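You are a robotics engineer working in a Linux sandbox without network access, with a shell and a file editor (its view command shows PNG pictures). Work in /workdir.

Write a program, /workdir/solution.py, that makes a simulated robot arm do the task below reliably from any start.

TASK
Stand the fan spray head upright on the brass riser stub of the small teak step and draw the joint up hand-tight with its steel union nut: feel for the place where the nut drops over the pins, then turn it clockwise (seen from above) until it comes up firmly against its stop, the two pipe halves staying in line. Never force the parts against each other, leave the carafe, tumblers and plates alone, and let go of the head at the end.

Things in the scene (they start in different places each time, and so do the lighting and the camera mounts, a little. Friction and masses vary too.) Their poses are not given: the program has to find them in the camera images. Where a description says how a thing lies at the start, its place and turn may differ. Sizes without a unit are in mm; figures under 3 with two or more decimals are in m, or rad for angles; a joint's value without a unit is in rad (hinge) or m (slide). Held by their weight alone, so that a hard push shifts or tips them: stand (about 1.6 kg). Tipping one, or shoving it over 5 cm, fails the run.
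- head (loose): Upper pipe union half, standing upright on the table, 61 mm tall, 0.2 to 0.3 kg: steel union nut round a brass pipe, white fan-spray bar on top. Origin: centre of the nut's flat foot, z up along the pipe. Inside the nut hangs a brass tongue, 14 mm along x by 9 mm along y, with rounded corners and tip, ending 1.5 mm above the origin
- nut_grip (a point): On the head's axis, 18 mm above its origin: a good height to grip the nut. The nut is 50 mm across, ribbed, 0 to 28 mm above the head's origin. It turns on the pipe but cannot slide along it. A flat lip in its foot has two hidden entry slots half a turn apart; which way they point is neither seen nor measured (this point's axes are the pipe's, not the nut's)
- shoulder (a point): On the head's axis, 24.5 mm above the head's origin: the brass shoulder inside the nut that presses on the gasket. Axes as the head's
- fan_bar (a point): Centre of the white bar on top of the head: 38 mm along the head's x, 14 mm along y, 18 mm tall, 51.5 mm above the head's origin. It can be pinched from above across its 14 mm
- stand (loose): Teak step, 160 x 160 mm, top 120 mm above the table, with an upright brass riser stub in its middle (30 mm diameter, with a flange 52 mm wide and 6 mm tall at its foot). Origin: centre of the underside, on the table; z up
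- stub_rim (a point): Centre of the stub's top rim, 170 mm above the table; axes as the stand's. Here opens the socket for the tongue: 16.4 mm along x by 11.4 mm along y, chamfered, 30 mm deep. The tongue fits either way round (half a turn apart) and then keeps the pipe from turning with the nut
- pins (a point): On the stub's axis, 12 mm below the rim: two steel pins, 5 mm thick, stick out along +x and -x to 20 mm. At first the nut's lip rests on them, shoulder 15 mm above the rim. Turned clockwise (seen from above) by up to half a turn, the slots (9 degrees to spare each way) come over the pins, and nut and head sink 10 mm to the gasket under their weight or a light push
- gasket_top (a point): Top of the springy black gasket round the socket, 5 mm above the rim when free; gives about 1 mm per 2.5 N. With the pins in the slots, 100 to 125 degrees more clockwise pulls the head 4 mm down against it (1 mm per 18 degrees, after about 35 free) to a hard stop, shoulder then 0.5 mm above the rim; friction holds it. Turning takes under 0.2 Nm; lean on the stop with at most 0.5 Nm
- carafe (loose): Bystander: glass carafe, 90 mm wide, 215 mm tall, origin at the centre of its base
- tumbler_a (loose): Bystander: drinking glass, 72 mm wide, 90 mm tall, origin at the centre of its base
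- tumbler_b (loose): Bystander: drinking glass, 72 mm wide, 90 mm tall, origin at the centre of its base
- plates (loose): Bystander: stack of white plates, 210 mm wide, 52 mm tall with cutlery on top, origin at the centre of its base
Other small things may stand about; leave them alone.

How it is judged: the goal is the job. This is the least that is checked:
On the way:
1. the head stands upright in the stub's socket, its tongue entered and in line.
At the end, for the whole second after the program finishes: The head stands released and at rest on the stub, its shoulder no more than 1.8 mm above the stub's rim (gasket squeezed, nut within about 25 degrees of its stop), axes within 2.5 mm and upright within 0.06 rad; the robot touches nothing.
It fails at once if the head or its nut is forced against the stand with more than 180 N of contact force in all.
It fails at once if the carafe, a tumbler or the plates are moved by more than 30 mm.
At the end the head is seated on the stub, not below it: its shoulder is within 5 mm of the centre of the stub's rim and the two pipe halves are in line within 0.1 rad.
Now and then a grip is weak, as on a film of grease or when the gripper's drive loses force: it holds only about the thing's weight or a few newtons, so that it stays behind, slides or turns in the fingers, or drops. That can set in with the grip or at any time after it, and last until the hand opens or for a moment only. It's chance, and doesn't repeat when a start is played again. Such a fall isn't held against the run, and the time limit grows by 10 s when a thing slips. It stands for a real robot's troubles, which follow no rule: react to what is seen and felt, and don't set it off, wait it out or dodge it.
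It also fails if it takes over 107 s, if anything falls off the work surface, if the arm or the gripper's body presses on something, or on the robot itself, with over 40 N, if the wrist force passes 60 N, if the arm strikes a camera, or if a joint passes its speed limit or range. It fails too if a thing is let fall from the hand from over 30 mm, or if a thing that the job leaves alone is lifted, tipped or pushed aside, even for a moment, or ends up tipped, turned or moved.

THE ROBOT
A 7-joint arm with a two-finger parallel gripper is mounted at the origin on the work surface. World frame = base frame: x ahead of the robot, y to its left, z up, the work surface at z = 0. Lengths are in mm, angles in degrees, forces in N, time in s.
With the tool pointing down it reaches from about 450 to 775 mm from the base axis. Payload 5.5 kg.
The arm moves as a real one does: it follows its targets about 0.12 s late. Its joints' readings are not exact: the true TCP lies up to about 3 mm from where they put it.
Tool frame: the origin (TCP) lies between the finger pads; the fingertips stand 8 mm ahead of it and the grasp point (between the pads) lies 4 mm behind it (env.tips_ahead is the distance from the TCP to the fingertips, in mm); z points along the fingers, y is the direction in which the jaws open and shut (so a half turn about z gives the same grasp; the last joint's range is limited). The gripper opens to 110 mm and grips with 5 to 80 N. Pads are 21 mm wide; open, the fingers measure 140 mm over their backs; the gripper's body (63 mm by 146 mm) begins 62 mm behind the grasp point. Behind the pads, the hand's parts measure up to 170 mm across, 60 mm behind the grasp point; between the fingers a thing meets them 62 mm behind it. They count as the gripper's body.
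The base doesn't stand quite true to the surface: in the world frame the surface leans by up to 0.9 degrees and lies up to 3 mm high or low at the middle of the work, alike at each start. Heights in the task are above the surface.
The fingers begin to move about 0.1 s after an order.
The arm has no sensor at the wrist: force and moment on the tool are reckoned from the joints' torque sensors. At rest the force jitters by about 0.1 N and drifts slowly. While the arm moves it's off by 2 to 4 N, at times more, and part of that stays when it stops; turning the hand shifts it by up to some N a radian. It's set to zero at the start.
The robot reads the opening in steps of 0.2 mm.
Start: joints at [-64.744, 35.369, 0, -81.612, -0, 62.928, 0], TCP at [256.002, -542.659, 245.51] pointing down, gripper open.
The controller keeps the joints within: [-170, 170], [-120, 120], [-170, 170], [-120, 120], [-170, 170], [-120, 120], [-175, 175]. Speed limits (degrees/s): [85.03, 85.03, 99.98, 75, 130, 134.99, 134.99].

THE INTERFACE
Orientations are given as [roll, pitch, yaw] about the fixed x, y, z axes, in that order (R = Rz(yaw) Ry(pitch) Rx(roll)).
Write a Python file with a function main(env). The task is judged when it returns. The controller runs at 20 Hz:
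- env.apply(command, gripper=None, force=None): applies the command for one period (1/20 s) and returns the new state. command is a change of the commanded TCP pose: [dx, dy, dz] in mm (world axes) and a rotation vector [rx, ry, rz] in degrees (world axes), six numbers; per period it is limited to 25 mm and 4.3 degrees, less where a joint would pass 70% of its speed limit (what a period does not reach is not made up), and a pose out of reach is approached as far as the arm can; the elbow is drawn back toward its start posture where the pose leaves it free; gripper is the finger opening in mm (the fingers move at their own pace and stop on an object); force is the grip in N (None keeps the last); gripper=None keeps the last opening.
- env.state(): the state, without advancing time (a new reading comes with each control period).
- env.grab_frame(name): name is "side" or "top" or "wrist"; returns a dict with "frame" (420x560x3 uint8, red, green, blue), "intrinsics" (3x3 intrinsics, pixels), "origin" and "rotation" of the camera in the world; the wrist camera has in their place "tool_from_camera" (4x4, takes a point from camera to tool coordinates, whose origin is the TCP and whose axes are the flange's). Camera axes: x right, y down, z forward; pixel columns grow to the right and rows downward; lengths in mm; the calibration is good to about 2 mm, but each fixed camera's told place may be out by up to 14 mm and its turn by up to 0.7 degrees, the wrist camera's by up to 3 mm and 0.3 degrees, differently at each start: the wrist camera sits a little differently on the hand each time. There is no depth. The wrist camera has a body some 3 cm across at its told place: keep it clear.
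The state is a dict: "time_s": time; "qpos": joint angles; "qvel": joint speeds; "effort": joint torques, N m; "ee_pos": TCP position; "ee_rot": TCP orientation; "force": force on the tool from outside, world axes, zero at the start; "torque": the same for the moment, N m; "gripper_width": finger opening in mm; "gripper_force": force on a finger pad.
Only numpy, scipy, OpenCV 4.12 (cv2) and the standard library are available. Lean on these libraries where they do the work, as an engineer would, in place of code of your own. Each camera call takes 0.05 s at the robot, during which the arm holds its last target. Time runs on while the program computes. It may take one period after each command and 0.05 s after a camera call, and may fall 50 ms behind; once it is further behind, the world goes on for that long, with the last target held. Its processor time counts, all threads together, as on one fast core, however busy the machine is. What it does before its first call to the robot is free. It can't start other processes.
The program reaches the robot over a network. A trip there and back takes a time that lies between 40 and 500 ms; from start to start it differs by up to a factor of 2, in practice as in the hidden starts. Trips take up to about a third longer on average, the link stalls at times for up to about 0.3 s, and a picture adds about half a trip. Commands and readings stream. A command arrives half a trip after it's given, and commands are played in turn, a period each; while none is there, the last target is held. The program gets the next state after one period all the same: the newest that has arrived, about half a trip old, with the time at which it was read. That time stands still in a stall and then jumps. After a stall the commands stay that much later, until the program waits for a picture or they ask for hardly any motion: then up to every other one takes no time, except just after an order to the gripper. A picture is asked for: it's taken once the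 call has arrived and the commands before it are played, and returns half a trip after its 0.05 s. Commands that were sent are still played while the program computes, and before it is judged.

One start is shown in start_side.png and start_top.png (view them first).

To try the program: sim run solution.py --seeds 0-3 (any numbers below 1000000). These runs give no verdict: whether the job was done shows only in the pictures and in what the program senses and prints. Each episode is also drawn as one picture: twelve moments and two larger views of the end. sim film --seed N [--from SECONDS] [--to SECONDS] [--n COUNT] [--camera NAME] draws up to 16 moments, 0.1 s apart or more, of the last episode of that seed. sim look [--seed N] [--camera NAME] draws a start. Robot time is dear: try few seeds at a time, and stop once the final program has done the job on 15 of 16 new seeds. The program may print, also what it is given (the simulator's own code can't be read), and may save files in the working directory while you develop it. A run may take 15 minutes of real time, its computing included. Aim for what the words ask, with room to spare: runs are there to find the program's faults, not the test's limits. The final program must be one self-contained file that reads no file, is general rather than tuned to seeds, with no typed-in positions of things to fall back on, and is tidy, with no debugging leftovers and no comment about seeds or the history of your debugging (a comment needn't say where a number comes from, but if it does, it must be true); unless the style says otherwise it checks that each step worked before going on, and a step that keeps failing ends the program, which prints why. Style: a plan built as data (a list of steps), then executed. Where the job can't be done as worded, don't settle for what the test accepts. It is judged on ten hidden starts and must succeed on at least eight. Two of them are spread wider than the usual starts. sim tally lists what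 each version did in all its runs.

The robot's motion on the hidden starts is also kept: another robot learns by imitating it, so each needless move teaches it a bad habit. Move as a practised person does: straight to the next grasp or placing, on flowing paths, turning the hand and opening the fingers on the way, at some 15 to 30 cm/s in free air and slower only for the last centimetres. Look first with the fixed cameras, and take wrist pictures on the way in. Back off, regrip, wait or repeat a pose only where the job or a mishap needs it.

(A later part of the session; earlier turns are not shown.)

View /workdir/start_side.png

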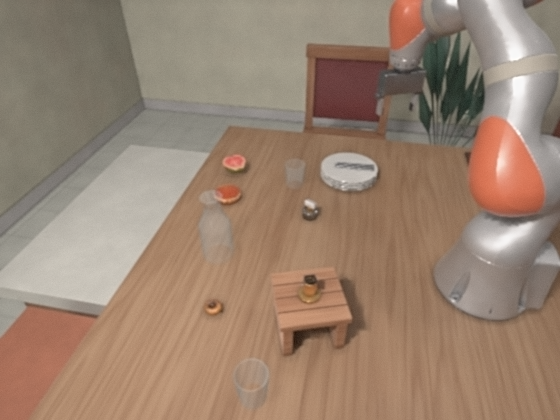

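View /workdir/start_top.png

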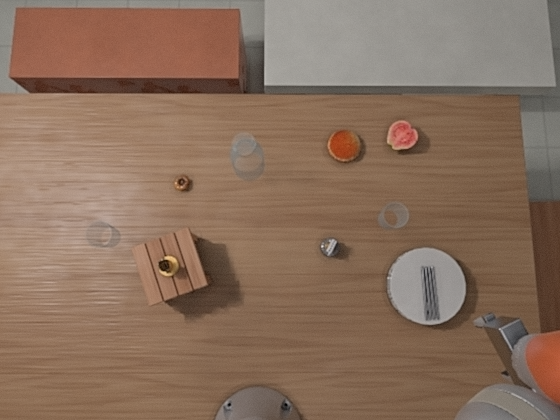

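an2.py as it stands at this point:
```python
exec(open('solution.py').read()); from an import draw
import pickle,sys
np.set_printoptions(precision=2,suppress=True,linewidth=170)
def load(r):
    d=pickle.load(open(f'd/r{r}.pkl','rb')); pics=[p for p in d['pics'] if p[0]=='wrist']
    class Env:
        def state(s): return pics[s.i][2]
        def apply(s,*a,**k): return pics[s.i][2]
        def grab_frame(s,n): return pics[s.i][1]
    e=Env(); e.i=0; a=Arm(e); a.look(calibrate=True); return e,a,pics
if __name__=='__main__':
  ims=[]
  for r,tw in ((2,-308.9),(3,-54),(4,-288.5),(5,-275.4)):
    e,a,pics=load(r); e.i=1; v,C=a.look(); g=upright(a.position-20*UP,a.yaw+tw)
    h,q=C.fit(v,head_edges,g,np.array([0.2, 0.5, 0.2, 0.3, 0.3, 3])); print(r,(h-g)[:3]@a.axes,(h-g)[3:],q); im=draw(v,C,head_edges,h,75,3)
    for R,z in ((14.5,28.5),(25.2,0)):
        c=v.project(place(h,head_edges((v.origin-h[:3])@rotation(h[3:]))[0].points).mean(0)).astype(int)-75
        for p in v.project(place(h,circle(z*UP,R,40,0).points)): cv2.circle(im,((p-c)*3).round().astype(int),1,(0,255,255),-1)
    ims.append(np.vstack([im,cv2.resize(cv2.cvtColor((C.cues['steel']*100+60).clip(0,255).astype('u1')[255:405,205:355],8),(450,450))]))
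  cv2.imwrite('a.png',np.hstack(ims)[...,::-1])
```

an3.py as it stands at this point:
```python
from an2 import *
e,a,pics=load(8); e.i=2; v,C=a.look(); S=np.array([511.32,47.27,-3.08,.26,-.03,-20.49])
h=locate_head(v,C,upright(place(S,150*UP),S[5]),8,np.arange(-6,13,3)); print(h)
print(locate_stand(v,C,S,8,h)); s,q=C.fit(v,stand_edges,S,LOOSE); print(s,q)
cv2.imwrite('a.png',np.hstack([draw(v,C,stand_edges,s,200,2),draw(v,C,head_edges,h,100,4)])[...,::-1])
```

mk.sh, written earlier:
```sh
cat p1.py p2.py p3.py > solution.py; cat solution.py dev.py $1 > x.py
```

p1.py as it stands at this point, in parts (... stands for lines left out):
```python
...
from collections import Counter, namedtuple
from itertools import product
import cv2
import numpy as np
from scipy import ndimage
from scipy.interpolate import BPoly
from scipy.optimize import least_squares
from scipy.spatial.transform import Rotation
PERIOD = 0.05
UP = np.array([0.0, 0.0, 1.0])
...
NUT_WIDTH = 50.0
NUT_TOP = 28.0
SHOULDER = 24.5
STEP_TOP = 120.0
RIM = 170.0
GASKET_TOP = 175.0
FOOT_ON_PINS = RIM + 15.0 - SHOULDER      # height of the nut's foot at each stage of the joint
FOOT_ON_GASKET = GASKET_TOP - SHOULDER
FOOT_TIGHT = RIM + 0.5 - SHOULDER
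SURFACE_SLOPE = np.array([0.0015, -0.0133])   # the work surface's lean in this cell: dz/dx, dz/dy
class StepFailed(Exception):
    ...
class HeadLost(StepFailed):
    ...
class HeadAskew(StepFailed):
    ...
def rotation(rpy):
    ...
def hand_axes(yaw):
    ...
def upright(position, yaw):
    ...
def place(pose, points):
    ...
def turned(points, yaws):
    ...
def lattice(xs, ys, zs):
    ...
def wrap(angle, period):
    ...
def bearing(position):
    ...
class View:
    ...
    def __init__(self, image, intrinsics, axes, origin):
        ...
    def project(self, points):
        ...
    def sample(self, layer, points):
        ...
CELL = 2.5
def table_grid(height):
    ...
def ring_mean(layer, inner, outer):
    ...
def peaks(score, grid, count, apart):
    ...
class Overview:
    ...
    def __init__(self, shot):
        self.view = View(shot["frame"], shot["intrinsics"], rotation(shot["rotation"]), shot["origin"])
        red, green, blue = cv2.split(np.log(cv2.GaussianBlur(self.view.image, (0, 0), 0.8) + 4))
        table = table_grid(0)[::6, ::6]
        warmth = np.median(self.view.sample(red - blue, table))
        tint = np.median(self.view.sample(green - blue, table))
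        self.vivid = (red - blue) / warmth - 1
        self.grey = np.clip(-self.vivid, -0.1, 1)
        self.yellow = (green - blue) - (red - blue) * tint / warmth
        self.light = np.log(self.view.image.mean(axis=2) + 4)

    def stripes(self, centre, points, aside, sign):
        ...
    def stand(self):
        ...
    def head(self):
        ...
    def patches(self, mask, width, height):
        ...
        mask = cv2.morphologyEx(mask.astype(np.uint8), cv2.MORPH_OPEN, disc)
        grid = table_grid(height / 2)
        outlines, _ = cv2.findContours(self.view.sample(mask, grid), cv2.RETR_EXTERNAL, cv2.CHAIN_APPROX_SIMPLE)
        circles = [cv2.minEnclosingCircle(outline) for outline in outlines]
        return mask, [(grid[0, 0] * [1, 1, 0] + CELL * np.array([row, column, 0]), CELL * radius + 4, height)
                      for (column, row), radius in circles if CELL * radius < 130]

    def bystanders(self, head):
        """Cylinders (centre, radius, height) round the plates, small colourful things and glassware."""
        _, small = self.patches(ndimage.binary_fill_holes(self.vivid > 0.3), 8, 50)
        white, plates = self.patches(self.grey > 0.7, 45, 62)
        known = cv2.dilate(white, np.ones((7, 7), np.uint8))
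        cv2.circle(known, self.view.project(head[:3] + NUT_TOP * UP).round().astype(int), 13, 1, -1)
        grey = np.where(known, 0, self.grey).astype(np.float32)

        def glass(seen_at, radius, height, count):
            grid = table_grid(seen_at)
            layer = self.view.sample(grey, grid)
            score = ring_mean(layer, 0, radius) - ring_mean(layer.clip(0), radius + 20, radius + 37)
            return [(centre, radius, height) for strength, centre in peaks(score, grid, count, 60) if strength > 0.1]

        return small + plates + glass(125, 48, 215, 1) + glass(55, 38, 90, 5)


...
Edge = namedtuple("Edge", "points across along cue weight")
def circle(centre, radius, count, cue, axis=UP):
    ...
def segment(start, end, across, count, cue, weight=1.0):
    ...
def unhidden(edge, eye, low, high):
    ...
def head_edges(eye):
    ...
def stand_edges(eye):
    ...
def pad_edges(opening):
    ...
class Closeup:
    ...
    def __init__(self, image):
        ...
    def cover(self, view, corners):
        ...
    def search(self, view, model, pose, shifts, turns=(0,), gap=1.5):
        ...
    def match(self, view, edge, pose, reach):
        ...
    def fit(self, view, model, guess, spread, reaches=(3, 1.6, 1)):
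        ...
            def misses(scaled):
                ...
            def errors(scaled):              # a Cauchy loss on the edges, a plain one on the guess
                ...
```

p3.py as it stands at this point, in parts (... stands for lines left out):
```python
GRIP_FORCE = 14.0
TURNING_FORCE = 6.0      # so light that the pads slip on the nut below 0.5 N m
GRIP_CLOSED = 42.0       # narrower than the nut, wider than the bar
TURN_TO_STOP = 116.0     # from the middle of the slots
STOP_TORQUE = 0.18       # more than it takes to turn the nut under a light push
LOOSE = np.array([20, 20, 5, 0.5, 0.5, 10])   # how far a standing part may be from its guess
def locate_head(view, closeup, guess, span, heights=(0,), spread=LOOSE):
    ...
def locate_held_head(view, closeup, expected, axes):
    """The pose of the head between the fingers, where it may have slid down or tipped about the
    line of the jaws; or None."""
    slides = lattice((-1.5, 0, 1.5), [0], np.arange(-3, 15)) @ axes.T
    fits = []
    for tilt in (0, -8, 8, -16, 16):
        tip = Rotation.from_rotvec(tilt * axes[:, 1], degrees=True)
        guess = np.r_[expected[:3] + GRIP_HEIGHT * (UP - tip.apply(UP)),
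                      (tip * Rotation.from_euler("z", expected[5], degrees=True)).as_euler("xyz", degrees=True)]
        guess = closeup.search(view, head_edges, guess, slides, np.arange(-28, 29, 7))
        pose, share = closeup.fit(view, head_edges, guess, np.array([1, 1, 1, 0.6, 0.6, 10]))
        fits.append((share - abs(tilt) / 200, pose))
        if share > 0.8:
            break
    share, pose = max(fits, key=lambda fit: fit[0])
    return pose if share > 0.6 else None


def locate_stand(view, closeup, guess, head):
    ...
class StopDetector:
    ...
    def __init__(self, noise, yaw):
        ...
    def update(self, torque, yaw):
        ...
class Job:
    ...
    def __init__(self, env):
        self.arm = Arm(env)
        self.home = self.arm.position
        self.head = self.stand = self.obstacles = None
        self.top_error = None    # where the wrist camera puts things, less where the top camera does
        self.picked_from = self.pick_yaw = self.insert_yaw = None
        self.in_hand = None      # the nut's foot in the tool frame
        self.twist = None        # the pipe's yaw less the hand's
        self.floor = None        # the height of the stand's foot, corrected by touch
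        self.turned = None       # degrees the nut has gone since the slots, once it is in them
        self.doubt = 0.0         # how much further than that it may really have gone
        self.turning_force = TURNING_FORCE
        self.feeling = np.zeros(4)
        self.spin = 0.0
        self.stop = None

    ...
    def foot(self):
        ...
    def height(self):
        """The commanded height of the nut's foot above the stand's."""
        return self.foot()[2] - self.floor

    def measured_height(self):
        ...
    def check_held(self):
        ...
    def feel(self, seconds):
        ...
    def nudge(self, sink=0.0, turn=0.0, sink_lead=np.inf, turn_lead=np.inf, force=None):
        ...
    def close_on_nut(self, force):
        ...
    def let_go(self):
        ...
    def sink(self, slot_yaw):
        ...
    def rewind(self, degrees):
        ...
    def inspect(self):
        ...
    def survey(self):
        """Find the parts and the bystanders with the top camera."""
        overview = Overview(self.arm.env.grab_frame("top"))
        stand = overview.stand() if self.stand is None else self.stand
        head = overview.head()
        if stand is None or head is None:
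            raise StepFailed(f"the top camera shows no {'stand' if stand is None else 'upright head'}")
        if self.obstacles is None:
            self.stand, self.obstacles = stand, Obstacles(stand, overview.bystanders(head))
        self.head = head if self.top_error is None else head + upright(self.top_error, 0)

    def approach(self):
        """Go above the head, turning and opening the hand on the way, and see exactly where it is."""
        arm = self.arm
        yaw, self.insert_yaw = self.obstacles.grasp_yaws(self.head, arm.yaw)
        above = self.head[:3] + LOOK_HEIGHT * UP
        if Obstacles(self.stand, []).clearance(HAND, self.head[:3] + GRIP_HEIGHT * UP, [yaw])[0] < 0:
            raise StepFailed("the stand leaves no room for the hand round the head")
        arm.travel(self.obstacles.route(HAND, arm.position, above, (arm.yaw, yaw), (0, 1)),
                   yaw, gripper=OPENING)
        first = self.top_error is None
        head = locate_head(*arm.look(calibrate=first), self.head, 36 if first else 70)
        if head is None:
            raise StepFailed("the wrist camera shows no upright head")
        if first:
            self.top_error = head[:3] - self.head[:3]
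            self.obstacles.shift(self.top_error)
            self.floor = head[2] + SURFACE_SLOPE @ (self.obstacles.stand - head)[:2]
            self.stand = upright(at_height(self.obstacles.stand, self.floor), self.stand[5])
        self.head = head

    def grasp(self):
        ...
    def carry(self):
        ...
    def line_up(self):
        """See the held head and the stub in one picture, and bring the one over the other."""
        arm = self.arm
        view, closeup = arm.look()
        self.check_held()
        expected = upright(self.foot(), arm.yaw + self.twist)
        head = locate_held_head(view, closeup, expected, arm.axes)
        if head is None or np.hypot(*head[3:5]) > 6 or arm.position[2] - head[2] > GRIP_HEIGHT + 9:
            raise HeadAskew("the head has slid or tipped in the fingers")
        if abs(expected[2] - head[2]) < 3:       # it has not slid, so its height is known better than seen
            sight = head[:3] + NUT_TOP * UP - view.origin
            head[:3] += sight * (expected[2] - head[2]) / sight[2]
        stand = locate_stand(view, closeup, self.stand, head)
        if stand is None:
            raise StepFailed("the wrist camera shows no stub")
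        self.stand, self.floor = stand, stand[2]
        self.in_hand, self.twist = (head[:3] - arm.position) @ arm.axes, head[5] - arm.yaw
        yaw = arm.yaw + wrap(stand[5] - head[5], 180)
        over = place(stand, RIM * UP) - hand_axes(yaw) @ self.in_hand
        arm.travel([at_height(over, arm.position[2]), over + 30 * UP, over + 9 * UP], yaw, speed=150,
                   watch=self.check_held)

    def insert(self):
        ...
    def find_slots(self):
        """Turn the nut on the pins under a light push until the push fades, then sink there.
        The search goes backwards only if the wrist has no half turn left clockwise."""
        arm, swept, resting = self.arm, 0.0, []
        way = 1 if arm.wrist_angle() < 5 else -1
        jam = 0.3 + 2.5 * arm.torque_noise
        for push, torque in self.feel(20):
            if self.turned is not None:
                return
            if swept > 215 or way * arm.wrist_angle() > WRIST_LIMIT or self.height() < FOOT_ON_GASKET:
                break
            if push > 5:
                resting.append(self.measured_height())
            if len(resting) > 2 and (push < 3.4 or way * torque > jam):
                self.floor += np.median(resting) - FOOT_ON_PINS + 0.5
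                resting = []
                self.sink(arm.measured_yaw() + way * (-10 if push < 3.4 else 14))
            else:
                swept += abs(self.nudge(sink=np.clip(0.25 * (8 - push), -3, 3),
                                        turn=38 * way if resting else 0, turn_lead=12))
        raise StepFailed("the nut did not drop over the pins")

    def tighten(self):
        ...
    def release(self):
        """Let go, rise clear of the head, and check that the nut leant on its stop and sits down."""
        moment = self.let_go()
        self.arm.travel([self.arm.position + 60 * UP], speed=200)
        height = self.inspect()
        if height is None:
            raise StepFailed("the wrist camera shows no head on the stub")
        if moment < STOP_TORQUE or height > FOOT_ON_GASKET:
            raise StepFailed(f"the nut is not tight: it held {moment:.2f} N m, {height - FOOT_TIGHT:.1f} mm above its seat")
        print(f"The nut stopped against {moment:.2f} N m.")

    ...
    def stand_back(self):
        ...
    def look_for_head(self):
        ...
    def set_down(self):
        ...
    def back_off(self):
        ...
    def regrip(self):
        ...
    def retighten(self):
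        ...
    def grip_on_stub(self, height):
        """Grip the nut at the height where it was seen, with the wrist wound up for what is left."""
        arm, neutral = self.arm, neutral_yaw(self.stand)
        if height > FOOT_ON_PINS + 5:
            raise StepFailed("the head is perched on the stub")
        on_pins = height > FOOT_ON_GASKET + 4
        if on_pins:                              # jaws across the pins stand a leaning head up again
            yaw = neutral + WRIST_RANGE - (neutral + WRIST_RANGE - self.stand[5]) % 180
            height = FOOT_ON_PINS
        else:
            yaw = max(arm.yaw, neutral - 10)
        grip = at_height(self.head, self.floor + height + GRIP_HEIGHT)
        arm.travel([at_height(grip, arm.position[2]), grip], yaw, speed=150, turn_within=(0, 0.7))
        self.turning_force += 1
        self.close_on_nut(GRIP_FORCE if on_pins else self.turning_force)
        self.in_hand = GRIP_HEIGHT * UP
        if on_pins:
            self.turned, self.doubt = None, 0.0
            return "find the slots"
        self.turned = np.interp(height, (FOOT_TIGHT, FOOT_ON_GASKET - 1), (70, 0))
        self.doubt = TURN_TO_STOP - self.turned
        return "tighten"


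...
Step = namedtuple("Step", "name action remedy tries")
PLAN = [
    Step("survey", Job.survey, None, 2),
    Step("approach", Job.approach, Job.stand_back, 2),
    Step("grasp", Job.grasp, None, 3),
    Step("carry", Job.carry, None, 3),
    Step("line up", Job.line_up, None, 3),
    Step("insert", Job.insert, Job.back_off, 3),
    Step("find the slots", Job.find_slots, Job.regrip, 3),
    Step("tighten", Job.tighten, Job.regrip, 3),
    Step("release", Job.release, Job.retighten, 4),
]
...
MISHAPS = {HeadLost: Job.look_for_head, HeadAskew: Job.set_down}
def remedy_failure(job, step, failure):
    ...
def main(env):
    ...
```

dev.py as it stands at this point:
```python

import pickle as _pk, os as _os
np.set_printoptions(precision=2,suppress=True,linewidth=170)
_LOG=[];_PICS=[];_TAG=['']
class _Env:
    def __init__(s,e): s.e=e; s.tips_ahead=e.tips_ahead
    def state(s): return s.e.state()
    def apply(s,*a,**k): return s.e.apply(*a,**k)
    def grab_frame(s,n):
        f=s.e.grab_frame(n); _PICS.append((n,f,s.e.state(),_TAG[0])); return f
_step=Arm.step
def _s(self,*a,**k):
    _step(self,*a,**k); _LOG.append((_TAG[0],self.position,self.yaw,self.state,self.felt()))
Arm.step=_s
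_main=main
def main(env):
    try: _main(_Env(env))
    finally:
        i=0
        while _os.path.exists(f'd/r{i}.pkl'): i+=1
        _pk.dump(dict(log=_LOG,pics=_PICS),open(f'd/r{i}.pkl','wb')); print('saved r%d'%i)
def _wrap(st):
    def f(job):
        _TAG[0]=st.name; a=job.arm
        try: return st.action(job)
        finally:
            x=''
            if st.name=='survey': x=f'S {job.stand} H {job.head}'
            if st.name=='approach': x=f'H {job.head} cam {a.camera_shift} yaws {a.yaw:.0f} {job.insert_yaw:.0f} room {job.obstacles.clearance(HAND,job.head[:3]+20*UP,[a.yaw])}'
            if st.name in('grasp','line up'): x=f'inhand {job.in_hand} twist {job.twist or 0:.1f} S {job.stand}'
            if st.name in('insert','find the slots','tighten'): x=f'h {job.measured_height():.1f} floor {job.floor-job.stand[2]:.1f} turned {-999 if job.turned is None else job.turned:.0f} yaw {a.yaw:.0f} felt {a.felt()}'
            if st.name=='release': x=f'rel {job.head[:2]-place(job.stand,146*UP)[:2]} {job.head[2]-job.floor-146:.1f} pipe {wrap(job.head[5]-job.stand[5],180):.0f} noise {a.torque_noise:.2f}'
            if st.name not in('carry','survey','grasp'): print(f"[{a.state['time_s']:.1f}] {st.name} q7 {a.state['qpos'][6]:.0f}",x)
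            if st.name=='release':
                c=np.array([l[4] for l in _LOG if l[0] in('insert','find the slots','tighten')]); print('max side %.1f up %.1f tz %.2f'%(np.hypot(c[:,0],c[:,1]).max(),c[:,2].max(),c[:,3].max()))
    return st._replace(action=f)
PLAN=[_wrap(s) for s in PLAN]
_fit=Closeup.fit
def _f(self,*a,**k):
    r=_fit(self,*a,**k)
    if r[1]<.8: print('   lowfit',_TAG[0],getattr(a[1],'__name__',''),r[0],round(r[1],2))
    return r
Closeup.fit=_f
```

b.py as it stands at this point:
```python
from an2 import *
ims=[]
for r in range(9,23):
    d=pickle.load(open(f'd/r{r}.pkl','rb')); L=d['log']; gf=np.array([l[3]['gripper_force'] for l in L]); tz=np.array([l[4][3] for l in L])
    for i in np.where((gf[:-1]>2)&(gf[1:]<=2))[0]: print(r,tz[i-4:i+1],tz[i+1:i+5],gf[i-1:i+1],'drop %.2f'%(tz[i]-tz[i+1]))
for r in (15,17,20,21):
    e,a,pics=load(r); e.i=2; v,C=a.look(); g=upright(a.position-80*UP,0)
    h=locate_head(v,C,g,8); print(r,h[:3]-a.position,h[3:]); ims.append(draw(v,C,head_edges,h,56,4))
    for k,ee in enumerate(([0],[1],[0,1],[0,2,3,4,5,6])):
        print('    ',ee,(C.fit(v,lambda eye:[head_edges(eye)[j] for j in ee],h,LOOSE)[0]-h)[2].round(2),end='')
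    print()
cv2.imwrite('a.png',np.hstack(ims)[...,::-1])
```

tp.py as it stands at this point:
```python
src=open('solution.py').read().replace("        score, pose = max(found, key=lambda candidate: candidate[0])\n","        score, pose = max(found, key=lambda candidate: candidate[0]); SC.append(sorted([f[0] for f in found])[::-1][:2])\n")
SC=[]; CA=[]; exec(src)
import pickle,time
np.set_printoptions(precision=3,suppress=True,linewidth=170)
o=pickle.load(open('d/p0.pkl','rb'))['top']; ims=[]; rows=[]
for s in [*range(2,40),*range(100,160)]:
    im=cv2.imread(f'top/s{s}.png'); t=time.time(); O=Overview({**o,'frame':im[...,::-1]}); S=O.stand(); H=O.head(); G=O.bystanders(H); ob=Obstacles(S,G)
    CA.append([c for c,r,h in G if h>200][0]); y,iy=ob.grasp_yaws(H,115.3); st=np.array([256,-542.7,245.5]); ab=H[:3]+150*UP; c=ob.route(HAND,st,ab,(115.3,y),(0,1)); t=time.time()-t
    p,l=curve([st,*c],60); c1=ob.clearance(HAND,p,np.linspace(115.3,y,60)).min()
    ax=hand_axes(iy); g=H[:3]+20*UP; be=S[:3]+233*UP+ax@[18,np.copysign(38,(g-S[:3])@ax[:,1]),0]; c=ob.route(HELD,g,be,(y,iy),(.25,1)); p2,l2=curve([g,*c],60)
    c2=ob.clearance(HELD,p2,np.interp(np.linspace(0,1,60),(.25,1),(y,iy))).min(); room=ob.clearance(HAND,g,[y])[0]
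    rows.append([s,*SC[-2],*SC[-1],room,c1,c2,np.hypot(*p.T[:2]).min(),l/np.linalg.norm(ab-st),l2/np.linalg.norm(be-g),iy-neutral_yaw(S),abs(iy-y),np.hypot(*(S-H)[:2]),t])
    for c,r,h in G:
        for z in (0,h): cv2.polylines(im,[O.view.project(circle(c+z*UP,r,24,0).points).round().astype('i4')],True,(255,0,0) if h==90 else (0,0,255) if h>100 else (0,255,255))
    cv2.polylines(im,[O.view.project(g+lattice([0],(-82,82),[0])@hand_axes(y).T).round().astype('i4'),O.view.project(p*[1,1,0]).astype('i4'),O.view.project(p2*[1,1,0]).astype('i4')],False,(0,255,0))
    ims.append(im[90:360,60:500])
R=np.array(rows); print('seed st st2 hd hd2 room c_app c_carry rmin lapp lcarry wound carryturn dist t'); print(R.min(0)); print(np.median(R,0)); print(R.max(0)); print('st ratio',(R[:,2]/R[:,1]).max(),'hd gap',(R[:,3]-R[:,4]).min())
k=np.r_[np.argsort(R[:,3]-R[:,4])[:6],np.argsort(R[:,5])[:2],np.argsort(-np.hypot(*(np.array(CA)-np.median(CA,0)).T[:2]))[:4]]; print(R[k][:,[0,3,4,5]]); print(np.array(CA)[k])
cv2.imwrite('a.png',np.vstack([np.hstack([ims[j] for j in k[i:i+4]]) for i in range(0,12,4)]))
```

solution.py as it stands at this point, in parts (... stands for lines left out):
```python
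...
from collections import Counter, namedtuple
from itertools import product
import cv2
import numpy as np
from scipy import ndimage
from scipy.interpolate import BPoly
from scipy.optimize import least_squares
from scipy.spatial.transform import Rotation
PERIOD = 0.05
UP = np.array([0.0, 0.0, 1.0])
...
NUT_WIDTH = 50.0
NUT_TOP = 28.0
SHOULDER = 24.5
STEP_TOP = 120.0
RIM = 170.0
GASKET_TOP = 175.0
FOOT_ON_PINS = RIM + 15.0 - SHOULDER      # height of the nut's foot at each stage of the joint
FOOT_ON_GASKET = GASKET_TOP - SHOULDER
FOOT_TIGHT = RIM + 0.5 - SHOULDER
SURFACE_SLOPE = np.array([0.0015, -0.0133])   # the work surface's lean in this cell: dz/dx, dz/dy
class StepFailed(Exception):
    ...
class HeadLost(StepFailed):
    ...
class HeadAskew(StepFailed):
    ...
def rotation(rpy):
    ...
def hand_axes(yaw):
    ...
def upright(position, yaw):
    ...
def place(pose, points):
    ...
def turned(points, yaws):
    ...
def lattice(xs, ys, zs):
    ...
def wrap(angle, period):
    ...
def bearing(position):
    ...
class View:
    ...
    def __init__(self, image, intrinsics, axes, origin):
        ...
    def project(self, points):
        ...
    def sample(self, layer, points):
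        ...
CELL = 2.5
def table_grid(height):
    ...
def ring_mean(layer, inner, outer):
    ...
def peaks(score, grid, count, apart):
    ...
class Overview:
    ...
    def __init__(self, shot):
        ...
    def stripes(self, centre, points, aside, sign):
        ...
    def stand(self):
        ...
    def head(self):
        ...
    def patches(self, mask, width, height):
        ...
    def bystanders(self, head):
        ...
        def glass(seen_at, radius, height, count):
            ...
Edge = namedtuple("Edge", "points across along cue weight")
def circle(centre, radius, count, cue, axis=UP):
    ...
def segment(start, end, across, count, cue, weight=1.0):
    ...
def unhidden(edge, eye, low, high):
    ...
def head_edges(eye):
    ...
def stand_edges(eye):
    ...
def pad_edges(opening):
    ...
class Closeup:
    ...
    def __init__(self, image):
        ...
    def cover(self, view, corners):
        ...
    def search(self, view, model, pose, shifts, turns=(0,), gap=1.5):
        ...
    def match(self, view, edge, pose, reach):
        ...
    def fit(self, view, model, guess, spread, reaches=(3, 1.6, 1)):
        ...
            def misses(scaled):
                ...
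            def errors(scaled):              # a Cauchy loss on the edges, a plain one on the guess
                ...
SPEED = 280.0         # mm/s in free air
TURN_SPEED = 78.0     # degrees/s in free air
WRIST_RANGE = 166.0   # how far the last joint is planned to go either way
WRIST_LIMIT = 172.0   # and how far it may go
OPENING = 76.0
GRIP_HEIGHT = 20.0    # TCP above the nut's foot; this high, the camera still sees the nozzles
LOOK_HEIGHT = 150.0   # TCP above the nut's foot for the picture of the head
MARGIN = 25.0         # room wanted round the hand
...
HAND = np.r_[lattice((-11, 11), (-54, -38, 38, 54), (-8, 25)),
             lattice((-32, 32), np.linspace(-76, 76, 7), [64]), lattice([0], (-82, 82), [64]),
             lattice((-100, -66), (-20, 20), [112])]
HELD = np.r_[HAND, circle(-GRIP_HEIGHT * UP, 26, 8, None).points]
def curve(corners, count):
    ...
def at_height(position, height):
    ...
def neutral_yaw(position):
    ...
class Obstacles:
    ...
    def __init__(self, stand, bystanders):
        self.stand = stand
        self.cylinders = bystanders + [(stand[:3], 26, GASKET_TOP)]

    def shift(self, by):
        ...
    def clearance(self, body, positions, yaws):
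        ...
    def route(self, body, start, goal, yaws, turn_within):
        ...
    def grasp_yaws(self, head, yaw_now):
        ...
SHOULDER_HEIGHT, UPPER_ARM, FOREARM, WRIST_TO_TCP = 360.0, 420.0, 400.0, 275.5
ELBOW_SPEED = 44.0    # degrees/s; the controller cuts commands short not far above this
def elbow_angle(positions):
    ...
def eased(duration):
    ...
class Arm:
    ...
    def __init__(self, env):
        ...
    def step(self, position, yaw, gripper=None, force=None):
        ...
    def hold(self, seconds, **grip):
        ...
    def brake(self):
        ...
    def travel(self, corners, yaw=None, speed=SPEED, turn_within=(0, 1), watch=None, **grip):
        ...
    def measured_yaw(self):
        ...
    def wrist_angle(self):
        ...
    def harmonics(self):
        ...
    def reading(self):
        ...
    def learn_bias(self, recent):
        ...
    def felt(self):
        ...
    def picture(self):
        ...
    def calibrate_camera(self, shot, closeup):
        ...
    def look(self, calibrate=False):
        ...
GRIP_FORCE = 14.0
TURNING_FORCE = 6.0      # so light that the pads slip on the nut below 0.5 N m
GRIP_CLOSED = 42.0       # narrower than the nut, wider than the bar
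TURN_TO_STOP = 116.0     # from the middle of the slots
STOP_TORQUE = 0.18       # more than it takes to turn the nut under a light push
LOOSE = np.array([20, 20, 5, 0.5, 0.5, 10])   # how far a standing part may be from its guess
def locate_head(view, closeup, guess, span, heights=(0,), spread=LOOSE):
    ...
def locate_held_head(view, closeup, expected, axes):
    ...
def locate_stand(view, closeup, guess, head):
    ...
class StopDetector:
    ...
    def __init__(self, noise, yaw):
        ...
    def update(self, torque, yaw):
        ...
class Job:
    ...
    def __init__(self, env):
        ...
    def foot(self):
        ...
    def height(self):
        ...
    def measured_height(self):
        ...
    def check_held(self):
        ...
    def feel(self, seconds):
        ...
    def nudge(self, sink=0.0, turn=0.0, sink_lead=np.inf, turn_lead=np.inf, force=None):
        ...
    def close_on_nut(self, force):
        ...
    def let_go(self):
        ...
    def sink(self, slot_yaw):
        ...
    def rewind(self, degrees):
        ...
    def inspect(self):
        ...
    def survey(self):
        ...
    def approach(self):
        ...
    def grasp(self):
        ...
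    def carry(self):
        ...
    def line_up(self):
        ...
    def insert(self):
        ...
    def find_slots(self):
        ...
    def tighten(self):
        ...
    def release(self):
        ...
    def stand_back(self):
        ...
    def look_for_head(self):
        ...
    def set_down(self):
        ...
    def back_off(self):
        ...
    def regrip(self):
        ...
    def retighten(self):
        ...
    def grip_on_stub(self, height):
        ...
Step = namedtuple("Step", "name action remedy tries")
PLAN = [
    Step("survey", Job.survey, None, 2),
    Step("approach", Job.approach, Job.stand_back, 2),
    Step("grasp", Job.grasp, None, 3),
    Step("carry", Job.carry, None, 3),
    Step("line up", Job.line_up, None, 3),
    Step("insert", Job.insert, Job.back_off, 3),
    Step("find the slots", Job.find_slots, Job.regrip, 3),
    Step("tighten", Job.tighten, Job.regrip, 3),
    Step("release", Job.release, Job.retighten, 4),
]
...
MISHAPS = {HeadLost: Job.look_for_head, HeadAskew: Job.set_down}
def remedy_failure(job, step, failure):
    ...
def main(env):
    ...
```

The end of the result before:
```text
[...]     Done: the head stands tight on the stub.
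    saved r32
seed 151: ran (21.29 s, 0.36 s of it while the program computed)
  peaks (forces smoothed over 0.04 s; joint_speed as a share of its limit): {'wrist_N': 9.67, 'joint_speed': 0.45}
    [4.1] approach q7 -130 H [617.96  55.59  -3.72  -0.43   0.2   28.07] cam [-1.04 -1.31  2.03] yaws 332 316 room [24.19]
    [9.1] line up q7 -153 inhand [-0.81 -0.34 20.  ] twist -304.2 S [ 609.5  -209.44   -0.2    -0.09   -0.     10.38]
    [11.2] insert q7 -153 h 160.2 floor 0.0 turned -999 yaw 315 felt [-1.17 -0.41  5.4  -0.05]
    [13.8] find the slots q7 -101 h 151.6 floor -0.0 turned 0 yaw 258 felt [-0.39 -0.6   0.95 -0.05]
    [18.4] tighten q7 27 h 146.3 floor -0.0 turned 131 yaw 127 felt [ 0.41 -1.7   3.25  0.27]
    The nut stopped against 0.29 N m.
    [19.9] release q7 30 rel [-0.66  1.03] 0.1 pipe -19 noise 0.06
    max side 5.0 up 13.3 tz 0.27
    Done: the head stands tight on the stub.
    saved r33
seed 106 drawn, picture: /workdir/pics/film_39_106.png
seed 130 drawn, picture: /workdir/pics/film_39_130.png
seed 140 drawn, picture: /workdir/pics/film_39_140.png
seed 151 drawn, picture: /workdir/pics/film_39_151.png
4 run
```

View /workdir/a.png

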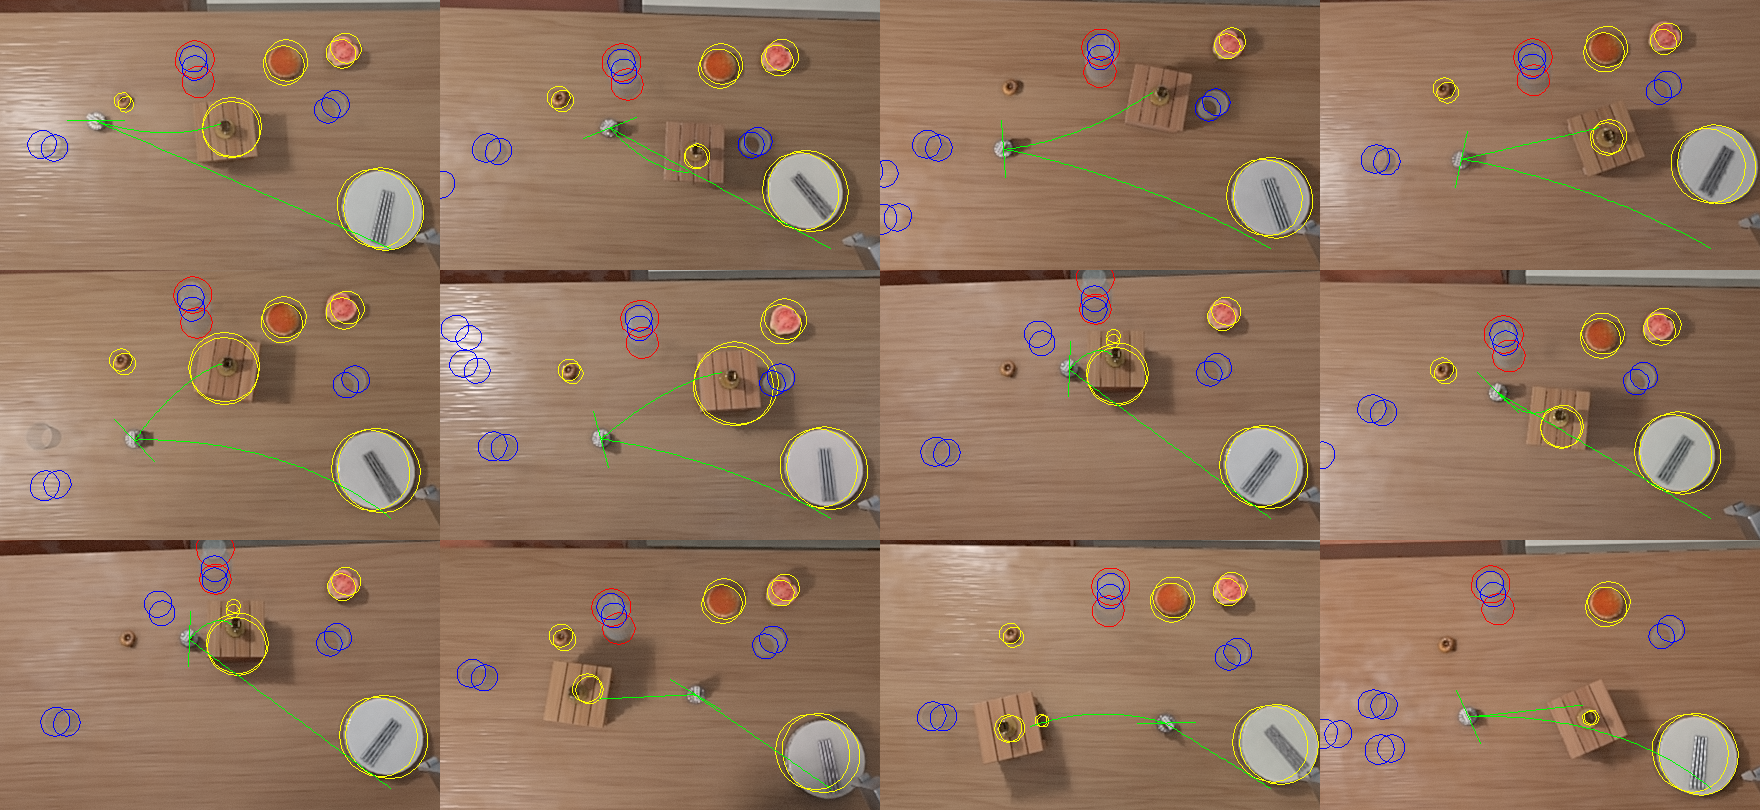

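```bash
cd /workdir; python3 - <<'E'
s=open('p1.py').read()
s=s.replace('''        self.vivid = (red - blue) / warmth - 1
        self.grey = np.clip(-self.vivid, -0.1, 1)
''','''        grey = 1 - (red - blue) / warmth
        glare = cv2.medianBlur((100 * grey.clip(0, 0.55)).astype(np.uint8), 55).astype(np.float32) / 100
        self.vivid = cv2.GaussianBlur(glare - grey, (0, 0), 2)
        self.grey = np.clip((grey - glare) / (1 - glare), -0.1, 1)
''')
s=s.replace('''    def bystanders(self, head):''','''    def bystanders(self, stand, head):''').replace('''        _, small = self.patches(ndimage.binary_fill_holes(self.vivid > 0.3), 8, 50)
''','''        colourful = (self.vivid > 0.22).astype(np.uint8)
        step = self.view.project(place(stand, lattice((-85, 85), (-85, 85), (0, STEP_TOP))))
        _, small = self.patches(cv2.fillConvexPoly(colourful, cv2.convexHull(step.astype(np.int32)), 0), 9, 50)
''')
open('p1.py','w').write(s)
s=open('p3.py').read()
s=s.replace("overview.bystanders(head)","overview.bystanders(stand, head)")
a=s.index("        if head is None or np.hypot(*head[3:5])");b=s.index("        stand = locate_stand(view")
s=s[:a]+'''        if head is None or np.hypot(*head[3:5]) > 6 or expected[2] - head[2] > 9:
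            raise HeadAskew("the head has slid or tipped in the fingers")
'''+s[b:]
s=s.replace('''    return pose if share > 0.6 else None


def locate_stand''','''    if share < 0.55:
        return None
    # The direction to the nut is seen far better than its distance. So put it at the height it was
    # gripped at; but if that is off the middle of the pads, it has slid, and is in the middle.
    sight = place(pose, NUT_TOP * UP) - view.origin
    pose[:3] += sight * (expected[2] - pose[2]) / sight[2]
    off_middle = (place(pose, GRIP_HEIGHT * UP) - expected[:3]) @ axes[:, 0]
    if off_middle < -2.2:
        pose[:3] -= sight * off_middle / (sight @ axes[:, 0])
    return pose


def locate_stand''')
s=s.replace("self.floor += np.median(resting) - FOOT_ON_PINS + 0.5","self.in_hand = self.in_hand + (np.median(resting) + 0.5 - FOOT_ON_PINS) * UP")
s=s.replace("        self.floor = None        # the height of the stand's foot, corrected by touch\n","").replace("self.stand, self.floor = stand, stand[2]","self.stand = stand")
s=s.replace('''            self.floor = head[2] + SURFACE_SLOPE @ (self.obstacles.stand - head)[:2]
            self.stand = upright(at_height(self.obstacles.stand, self.floor), self.stand[5])
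''','''            self.stand = self.obstacles.stand.copy()
            self.stand[2] = head[2] + SURFACE_SLOPE @ (self.stand - head)[:2]
''').replace("self.floor","self.stand[2]")
s=s.replace("if moment < STOP_TORQUE or height > FOOT_ON_GASKET:","if moment < STOP_TORQUE or height > SUNK:").replace("on_pins = height > FOOT_ON_GASKET + 4","on_pins = height > SUNK")
s=s.replace("LOOSE = ","SUNK = FOOT_ON_GASKET + 4   # seen lower than this, the nut has dropped over the pins\nLOOSE = ",1)
open('p3.py','w').write(s)
s=open('dev.py').read()
s=s.replace("floor {job.floor-job.stand[2]:.1f}","inhand {job.in_hand}").replace("job.floor","job.stand[2]")
open('dev.py','w').write(s)
E
sh mk.sh; sed -i 's/O.bystanders(H)/O.bystanders(S,H)/' tp.py; python3 tp.py; cp a.png c.png
cat > an3.py <<'E'
from an2 import *
ims=[]
for r in range(9,35):
    e,a,pics=load(r); d=pickle.load(open(f'd/r{r}.pkl','rb')); v,C=a.look(); H=locate_head(v,C,upright(a.position-150*UP,0),36); y0=a.yaw
    e.i=[i for i,p in enumerate(pics) if p[3]=='line up'][0]; v,C=a.look(); g=upright(a.position-20*UP,a.yaw+H[5]-y0)
    fits=[]; f0=C.fit
    def ff(*x): fits.append(f0(*x)); return fits[-1][0].copy(),fits[-1][1]
    C.fit=ff; h=locate_held_head(v,C,g,a.axes); print(r,(h-g)[:3]@a.axes,h[3:5],wrap(h[5]-g[5],180).round(),'raw',(fits[0][0]-g)[:3]@a.axes,round(fits[0][1],2))
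    ims.append((fits[0][1],draw(v,C,head_edges,fits[0][0],100,2)))
ims.sort(key=lambda x:x[0]); cv2.imwrite('a.png',np.hstack([i[1] for i in ims[:4]])[...,::-1])
E
python3 an3.py
```

View /workdir/a.png

View /workdir/c.png

```text
seed st st2 hd hd2 room c_app c_carry rmin lapp lcarry wound carryturn dist t
[  2.      0.015   0.      0.827   0.295  14.108  13.827   8.002 431.508   1.023   1.127  18.405   0.    130.524   0.124]
[110.5     0.035   0.002   1.194   0.416  59.819  58.15   37.007 497.407   1.047   1.176 134.109  27.    319.971   0.134]
[159.      0.077   0.004   1.365   0.689 159.825 160.752  37.963 591.511   1.097   1.706 157.651 166.    527.519   0.24 ]
st ratio 0.18730953483605 hd gap 0.4555180072784424
[[ 31.      1.144   0.689  24.421]
 [158.      0.827   0.349  34.   ]
 [ 27.      1.206   0.68   50.184]
 [115.      0.95    0.379  89.71 ]
 [ 16.      1.      0.415  34.   ]
 [147.      1.117   0.523  99.198]
 [  2.      1.308   0.441  14.108]
 [130.      1.215   0.508  18.201]
 [106.      1.219   0.374  18.211]
 [ 32.      1.044   0.402 109.288]
 [137.      1.213   0.355  41.509]
 [  6.      1.137   0.48  149.694]]
[[ 737.5   30.     0. ]
 [ 745.    -2.5    0. ]
 [ 775.   -67.5    0. ]
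 [ 750.   -47.5    0. ]
 [ 750.     5.     0. ]
 [ 772.5  -15.     0. ]
 [ 767.5  -55.     0. ]
 [ 732.5   25.     0. ]
 [ 660.  -367.5    0. ]
 [ 877.5    7.5    0. ]
 [ 870.     5.     0. ]
 [ 725.    55.     0. ]]
9 [0.04 0.18 0.  ] [-0.48 -0.13] -2.0 raw [0.27 0.17 0.34] 0.94
10 [-1.3  -0.22  0.  ] [0.09 0.13] -1.0 raw [-0.79 -0.25  0.74] 0.89
11 [-0.75 -0.37  0.  ] [0.3  0.09] 1.0 raw [ 0.54 -0.45  1.89] 0.94
12 [-0.58  0.45 -0.  ] [-0.56 -0.06] -4.0 raw [0.15 0.43 1.06] 0.84
13 [-0.48 -0.15  0.  ] [ 0.5  -0.09] 4.0 raw [ 1.41 -0.29  2.79] 0.87
14 [ 0.56 -0.15 -0.  ] [-0.5 -0.5] 1.0 raw [ 0.76 -0.17  0.29] 0.89
15 [-1.27 -0.26  0.  ] [0.14 0.09] 12.0 raw [-0.94 -0.27  0.48] 0.79
16 [-0.34 -0.38 -0.  ] [ 0.1  -0.18] 1.0 raw [-0.19 -0.39  0.22] 0.86
17 [-0.59 -0.3   0.  ] [ 0.31 -0.26] 6.0 raw [ 1.12 -0.39  2.57] 0.83
18 [-0.69 -0.66 -0.  ] [ 0.49 -0.04] 2.0 raw [ 0.77 -0.73  2.14] 0.89
19 [-0.88 -0.28  0.  ] [ 0.09 -0.28] -0.0 raw [-0.71 -0.28  0.25] 0.93
20 [-1.13 -0.26  0.  ] [0.2  0.27] 3.0 raw [ 0.59 -0.36  2.5 ] 0.82
21 [ 1.06 -0.3  -0.  ] [-0.39 -0.24] 4.0 raw [ 1.25 -0.31  0.28] 0.81
22 [-0.39 -0.1   0.  ] [-0.41 -0.67] 2.0 raw [ 0.1  -0.12  0.75] 0.87
23 [ 1.16 -0.35 -0.  ] [-0.38 -0.14] 4.0 raw [ 1.29 -0.36  0.19] 0.82
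24 [-0.46 -0.63 -0.  ] [ 0.4  -0.03] 2.0 raw [ 0.68 -0.68  1.66] 0.91
25 [ 0.19 -0.16 -0.  ] [-0.04 -0.34] -4.0 raw [-0.26 -0.14 -0.68] 0.79
26 [ 0.4  -0.22 -0.  ] [-0.4  -0.33] 2.0 raw [ 0.25 -0.21 -0.21] 0.79
27 [-1.3  -0.32  0.  ] [0.26 0.33] 1.0 raw [-0.38 -0.39  1.36] 0.88
28 [-0.48 -0.26  0.  ] [-0.53 -0.22] 5.0 raw [ 0.94 -0.32  2.14] 0.85
29 [-0.13 -0.2  -0.  ] [-0.03 -0.58] -1.0 raw [-0.28 -0.19 -0.23] 0.85
30 [-0.72 -0.27  0.  ] [0.43 0.09] -33.0 raw [ 0.65 -0.34  2.05] 0.91
31 [-0.79 -0.25  0.  ] [0.17 0.09] -0.0 raw [ 0.49 -0.36  1.86] 0.87
32 [-0.18 -0.05 -0.  ] [-0.54 -0.23] -0.0 raw [-0.16 -0.05  0.03] 0.87
33 [-0.81 -0.34  0.  ] [0.2  0.11] -0.0 raw [-0.38 -0.36  0.63] 0.96
34 [-0.55 -0.19  0.  ] [-0.16  0.15] 18.0 raw [ 2.16 -0.36  3.95] 0.66
```

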